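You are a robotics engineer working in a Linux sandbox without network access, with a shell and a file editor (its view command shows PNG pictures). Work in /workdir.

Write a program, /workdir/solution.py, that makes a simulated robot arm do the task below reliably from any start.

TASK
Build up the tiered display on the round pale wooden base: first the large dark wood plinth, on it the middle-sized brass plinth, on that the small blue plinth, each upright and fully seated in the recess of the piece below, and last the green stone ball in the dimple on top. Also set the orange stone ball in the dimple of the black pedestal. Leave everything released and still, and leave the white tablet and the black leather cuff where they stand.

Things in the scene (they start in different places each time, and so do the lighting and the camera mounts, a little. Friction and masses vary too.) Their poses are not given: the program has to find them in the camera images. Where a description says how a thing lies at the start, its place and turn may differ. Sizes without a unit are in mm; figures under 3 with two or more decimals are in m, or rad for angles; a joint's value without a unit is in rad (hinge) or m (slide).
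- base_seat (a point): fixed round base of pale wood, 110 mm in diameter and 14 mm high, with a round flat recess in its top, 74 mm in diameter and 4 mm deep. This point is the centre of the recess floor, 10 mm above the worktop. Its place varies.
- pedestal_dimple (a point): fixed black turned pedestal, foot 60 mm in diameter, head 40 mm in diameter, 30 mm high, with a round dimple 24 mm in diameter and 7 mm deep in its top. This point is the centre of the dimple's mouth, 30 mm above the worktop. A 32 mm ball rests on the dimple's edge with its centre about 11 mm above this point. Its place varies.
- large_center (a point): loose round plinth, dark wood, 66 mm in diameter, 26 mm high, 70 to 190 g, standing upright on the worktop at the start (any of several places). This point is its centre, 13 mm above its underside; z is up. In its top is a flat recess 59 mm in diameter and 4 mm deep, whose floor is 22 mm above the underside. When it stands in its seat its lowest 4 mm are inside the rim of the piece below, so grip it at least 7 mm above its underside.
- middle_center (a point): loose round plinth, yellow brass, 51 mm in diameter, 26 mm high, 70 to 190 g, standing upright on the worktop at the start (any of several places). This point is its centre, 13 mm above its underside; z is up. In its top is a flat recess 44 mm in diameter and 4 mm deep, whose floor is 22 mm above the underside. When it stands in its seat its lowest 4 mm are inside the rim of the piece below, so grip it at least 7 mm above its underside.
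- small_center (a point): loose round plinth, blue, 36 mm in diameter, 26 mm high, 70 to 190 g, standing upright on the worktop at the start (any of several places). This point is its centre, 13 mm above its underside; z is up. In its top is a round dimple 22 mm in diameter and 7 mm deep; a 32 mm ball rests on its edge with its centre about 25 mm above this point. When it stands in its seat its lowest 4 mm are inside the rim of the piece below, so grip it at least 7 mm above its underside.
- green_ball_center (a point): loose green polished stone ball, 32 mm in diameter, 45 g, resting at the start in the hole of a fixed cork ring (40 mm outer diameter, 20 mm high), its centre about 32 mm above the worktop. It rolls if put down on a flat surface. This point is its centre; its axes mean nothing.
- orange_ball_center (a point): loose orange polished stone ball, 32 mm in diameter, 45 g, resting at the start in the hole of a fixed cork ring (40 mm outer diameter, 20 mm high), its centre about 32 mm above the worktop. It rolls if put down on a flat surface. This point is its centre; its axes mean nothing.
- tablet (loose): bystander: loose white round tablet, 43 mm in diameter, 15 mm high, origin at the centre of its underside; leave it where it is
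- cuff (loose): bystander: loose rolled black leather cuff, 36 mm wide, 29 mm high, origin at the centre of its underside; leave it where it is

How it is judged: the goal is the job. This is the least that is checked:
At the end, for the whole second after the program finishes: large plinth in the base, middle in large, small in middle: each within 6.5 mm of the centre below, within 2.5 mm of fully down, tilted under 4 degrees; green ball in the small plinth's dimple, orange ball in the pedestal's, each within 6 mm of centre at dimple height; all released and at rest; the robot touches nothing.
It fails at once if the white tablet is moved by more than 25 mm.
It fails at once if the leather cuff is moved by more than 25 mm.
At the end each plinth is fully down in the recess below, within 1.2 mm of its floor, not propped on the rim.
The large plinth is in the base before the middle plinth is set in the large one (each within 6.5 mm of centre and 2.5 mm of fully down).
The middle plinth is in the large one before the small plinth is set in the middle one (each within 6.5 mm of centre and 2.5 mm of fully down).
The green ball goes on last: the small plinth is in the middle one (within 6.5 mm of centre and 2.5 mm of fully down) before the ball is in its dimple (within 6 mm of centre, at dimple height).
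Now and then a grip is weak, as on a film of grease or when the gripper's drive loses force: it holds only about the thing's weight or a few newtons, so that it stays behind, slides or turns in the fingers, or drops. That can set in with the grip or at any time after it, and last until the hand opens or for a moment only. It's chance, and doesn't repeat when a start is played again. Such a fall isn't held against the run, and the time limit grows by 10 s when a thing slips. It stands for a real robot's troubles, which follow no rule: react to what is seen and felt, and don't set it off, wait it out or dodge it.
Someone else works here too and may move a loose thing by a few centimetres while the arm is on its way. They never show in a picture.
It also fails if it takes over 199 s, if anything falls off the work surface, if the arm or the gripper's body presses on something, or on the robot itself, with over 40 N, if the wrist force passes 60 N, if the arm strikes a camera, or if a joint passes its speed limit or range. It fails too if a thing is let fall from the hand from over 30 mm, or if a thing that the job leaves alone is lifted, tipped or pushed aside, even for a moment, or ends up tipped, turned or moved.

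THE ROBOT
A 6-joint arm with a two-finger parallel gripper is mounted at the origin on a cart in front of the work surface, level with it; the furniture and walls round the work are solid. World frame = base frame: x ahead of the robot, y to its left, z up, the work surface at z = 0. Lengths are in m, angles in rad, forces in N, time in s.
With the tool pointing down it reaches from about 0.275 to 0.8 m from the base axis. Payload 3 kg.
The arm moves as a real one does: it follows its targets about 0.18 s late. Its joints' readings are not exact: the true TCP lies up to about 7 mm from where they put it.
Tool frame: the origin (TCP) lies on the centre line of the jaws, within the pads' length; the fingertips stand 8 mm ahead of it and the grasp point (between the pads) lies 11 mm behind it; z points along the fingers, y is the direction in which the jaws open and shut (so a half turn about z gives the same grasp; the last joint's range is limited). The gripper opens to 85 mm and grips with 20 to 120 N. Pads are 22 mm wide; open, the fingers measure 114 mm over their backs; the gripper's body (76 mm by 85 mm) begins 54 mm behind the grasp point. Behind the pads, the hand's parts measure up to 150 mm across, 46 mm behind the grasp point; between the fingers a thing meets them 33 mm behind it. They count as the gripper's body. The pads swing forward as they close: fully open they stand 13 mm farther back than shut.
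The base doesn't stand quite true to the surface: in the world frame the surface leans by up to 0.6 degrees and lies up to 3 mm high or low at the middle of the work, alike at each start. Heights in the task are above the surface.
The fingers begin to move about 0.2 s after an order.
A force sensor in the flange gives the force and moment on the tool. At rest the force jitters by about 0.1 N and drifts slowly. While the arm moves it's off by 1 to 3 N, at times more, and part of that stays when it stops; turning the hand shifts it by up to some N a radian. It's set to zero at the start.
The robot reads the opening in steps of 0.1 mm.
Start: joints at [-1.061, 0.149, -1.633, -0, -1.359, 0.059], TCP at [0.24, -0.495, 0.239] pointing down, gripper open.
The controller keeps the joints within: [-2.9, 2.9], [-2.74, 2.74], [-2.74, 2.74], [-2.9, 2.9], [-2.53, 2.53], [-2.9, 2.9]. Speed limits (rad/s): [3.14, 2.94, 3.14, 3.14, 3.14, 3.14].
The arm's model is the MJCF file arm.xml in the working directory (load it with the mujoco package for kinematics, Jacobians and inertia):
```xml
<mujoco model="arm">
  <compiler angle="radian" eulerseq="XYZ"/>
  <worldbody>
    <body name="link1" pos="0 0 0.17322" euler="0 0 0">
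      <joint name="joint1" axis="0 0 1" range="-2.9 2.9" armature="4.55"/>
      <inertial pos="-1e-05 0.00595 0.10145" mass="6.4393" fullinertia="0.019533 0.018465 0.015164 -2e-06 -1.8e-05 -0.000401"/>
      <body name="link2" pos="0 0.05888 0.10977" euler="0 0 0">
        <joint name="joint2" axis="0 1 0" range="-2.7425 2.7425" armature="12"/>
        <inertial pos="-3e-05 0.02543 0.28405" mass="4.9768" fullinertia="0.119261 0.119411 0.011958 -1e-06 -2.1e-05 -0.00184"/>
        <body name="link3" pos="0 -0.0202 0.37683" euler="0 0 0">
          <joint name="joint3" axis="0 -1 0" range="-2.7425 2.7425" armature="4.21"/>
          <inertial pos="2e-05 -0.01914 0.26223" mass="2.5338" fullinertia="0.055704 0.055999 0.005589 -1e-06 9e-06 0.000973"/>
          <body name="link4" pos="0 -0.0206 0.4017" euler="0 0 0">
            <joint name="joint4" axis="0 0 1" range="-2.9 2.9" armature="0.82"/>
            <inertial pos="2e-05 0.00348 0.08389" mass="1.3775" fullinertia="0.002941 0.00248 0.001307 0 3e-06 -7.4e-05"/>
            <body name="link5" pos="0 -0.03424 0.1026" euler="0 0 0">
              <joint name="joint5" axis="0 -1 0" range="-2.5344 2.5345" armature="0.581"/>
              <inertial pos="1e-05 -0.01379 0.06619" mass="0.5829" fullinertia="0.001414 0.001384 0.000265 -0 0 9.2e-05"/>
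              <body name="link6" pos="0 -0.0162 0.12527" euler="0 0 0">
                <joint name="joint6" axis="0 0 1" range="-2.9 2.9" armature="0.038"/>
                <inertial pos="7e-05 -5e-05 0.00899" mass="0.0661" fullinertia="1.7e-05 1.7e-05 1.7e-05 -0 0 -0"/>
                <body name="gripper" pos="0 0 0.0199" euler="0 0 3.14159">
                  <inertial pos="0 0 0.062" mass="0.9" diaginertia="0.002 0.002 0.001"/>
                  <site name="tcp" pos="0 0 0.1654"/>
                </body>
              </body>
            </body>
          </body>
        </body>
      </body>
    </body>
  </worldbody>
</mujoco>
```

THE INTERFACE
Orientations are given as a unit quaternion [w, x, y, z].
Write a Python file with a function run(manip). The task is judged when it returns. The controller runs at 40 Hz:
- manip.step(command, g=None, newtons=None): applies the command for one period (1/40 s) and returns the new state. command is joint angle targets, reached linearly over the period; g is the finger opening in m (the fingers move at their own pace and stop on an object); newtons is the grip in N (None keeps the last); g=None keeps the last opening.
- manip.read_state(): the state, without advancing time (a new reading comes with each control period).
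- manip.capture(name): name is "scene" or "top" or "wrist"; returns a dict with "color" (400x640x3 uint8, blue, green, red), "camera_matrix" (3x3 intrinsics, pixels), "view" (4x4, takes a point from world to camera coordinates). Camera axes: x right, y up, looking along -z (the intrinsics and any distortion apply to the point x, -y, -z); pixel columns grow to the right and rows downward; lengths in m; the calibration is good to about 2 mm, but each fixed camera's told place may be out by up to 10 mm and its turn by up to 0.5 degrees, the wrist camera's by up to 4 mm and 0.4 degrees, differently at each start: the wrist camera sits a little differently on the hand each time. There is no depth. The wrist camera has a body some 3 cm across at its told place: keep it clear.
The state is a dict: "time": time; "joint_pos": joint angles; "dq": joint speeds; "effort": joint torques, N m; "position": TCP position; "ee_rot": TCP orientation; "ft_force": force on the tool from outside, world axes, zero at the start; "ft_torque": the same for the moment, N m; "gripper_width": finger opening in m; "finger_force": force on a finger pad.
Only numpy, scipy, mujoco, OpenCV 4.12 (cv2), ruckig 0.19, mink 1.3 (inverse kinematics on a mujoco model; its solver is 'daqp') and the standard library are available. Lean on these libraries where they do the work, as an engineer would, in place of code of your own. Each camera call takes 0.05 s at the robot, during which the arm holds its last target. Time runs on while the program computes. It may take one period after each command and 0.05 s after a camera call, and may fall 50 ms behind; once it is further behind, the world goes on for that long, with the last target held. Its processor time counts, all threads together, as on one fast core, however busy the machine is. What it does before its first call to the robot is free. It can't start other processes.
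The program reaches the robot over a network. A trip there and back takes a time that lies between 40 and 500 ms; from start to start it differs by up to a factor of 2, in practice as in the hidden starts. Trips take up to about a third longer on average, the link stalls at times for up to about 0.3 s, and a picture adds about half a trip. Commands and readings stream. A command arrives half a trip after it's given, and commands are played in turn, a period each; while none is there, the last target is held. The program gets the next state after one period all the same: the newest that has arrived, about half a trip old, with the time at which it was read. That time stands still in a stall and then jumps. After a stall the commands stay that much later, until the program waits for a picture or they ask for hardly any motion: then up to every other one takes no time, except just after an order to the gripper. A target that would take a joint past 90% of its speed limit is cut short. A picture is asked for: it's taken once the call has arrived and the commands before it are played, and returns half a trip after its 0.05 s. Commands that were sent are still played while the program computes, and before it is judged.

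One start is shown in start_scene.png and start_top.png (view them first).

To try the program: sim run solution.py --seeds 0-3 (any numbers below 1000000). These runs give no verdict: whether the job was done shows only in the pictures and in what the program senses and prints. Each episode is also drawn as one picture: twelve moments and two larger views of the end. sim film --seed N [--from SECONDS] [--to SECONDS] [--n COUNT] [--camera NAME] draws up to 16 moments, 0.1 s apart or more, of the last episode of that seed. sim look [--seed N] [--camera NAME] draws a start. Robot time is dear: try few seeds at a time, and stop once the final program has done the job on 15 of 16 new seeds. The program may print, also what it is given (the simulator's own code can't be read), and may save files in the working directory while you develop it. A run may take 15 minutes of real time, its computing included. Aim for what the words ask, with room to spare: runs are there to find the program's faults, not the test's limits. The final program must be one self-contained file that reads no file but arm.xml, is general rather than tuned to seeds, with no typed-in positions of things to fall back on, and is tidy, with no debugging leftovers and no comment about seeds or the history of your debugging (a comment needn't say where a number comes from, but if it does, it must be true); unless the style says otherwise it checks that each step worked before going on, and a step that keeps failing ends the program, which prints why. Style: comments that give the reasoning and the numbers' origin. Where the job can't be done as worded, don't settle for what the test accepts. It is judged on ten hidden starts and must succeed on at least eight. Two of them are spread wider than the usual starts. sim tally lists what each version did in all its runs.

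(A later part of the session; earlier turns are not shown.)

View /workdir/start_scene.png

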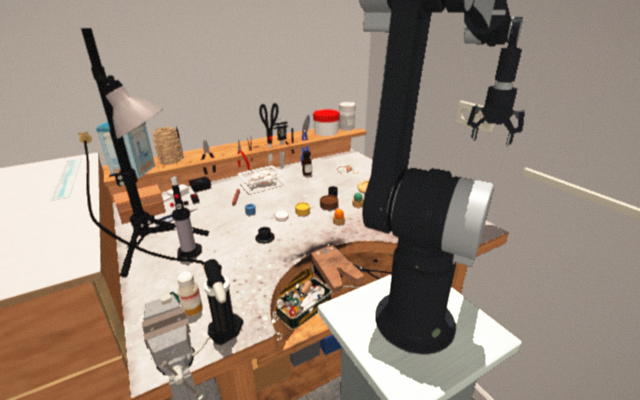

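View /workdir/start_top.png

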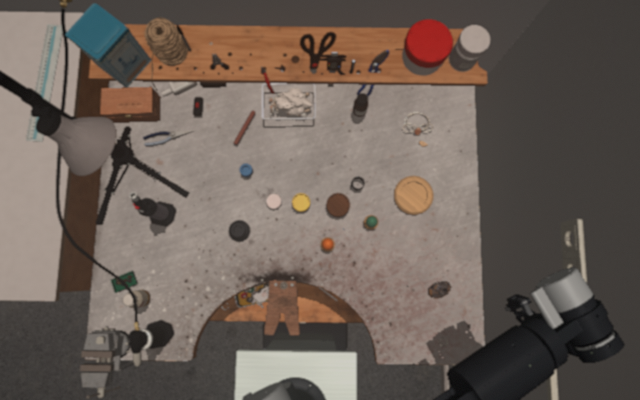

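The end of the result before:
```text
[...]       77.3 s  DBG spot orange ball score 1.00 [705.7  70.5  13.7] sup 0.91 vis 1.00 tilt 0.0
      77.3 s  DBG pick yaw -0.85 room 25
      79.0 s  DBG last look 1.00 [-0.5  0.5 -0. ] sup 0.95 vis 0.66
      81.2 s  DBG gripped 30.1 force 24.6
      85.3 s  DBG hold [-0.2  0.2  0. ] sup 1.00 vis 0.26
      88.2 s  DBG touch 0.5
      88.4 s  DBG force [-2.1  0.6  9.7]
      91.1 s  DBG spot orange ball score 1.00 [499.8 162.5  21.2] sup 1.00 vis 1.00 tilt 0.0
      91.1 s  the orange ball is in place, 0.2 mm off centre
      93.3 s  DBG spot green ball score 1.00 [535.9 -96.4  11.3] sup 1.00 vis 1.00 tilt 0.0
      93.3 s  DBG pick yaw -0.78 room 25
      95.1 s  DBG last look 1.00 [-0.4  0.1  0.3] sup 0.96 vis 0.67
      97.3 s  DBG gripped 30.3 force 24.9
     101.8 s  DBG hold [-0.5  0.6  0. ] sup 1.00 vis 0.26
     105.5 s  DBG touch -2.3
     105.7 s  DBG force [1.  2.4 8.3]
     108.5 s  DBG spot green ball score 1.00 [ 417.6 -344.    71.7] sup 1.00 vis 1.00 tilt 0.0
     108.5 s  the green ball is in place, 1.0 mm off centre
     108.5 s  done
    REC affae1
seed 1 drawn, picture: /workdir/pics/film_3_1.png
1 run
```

View /workdir/pics/film_3_1.png

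```bash
cd /workdir; cat > dev/sheet.py <<'E'
import sys,pickle,numpy as np,cv2
r=pickle.load(open(f'data/rec_{sys.argv[1]}.pkl','rb'));t0,t1=map(float,sys.argv[2:4]);full=len(sys.argv)>4
ims=[]
for n,c,s in r['pics']:
    if t0<=s['time']<=t1:
        im=c['color'].copy() if full else cv2.resize(c['color'][120:340,205:425],None,fx=1.5,fy=1.5)
        cv2.putText(im,f"{s['time']:.1f}",(3,15),0,.5,(0,255,255));ims.append(im)
k=3 if full else 6
ims+=[ims[0]*0]*(-len(ims)%k)
cv2.imwrite('m.png',np.vstack([np.hstack(ims[i:i+k]) for i in range(0,len(ims),k)]))
E
python dev/sheet.py affae1 20 200
```

View /workdir/m.png

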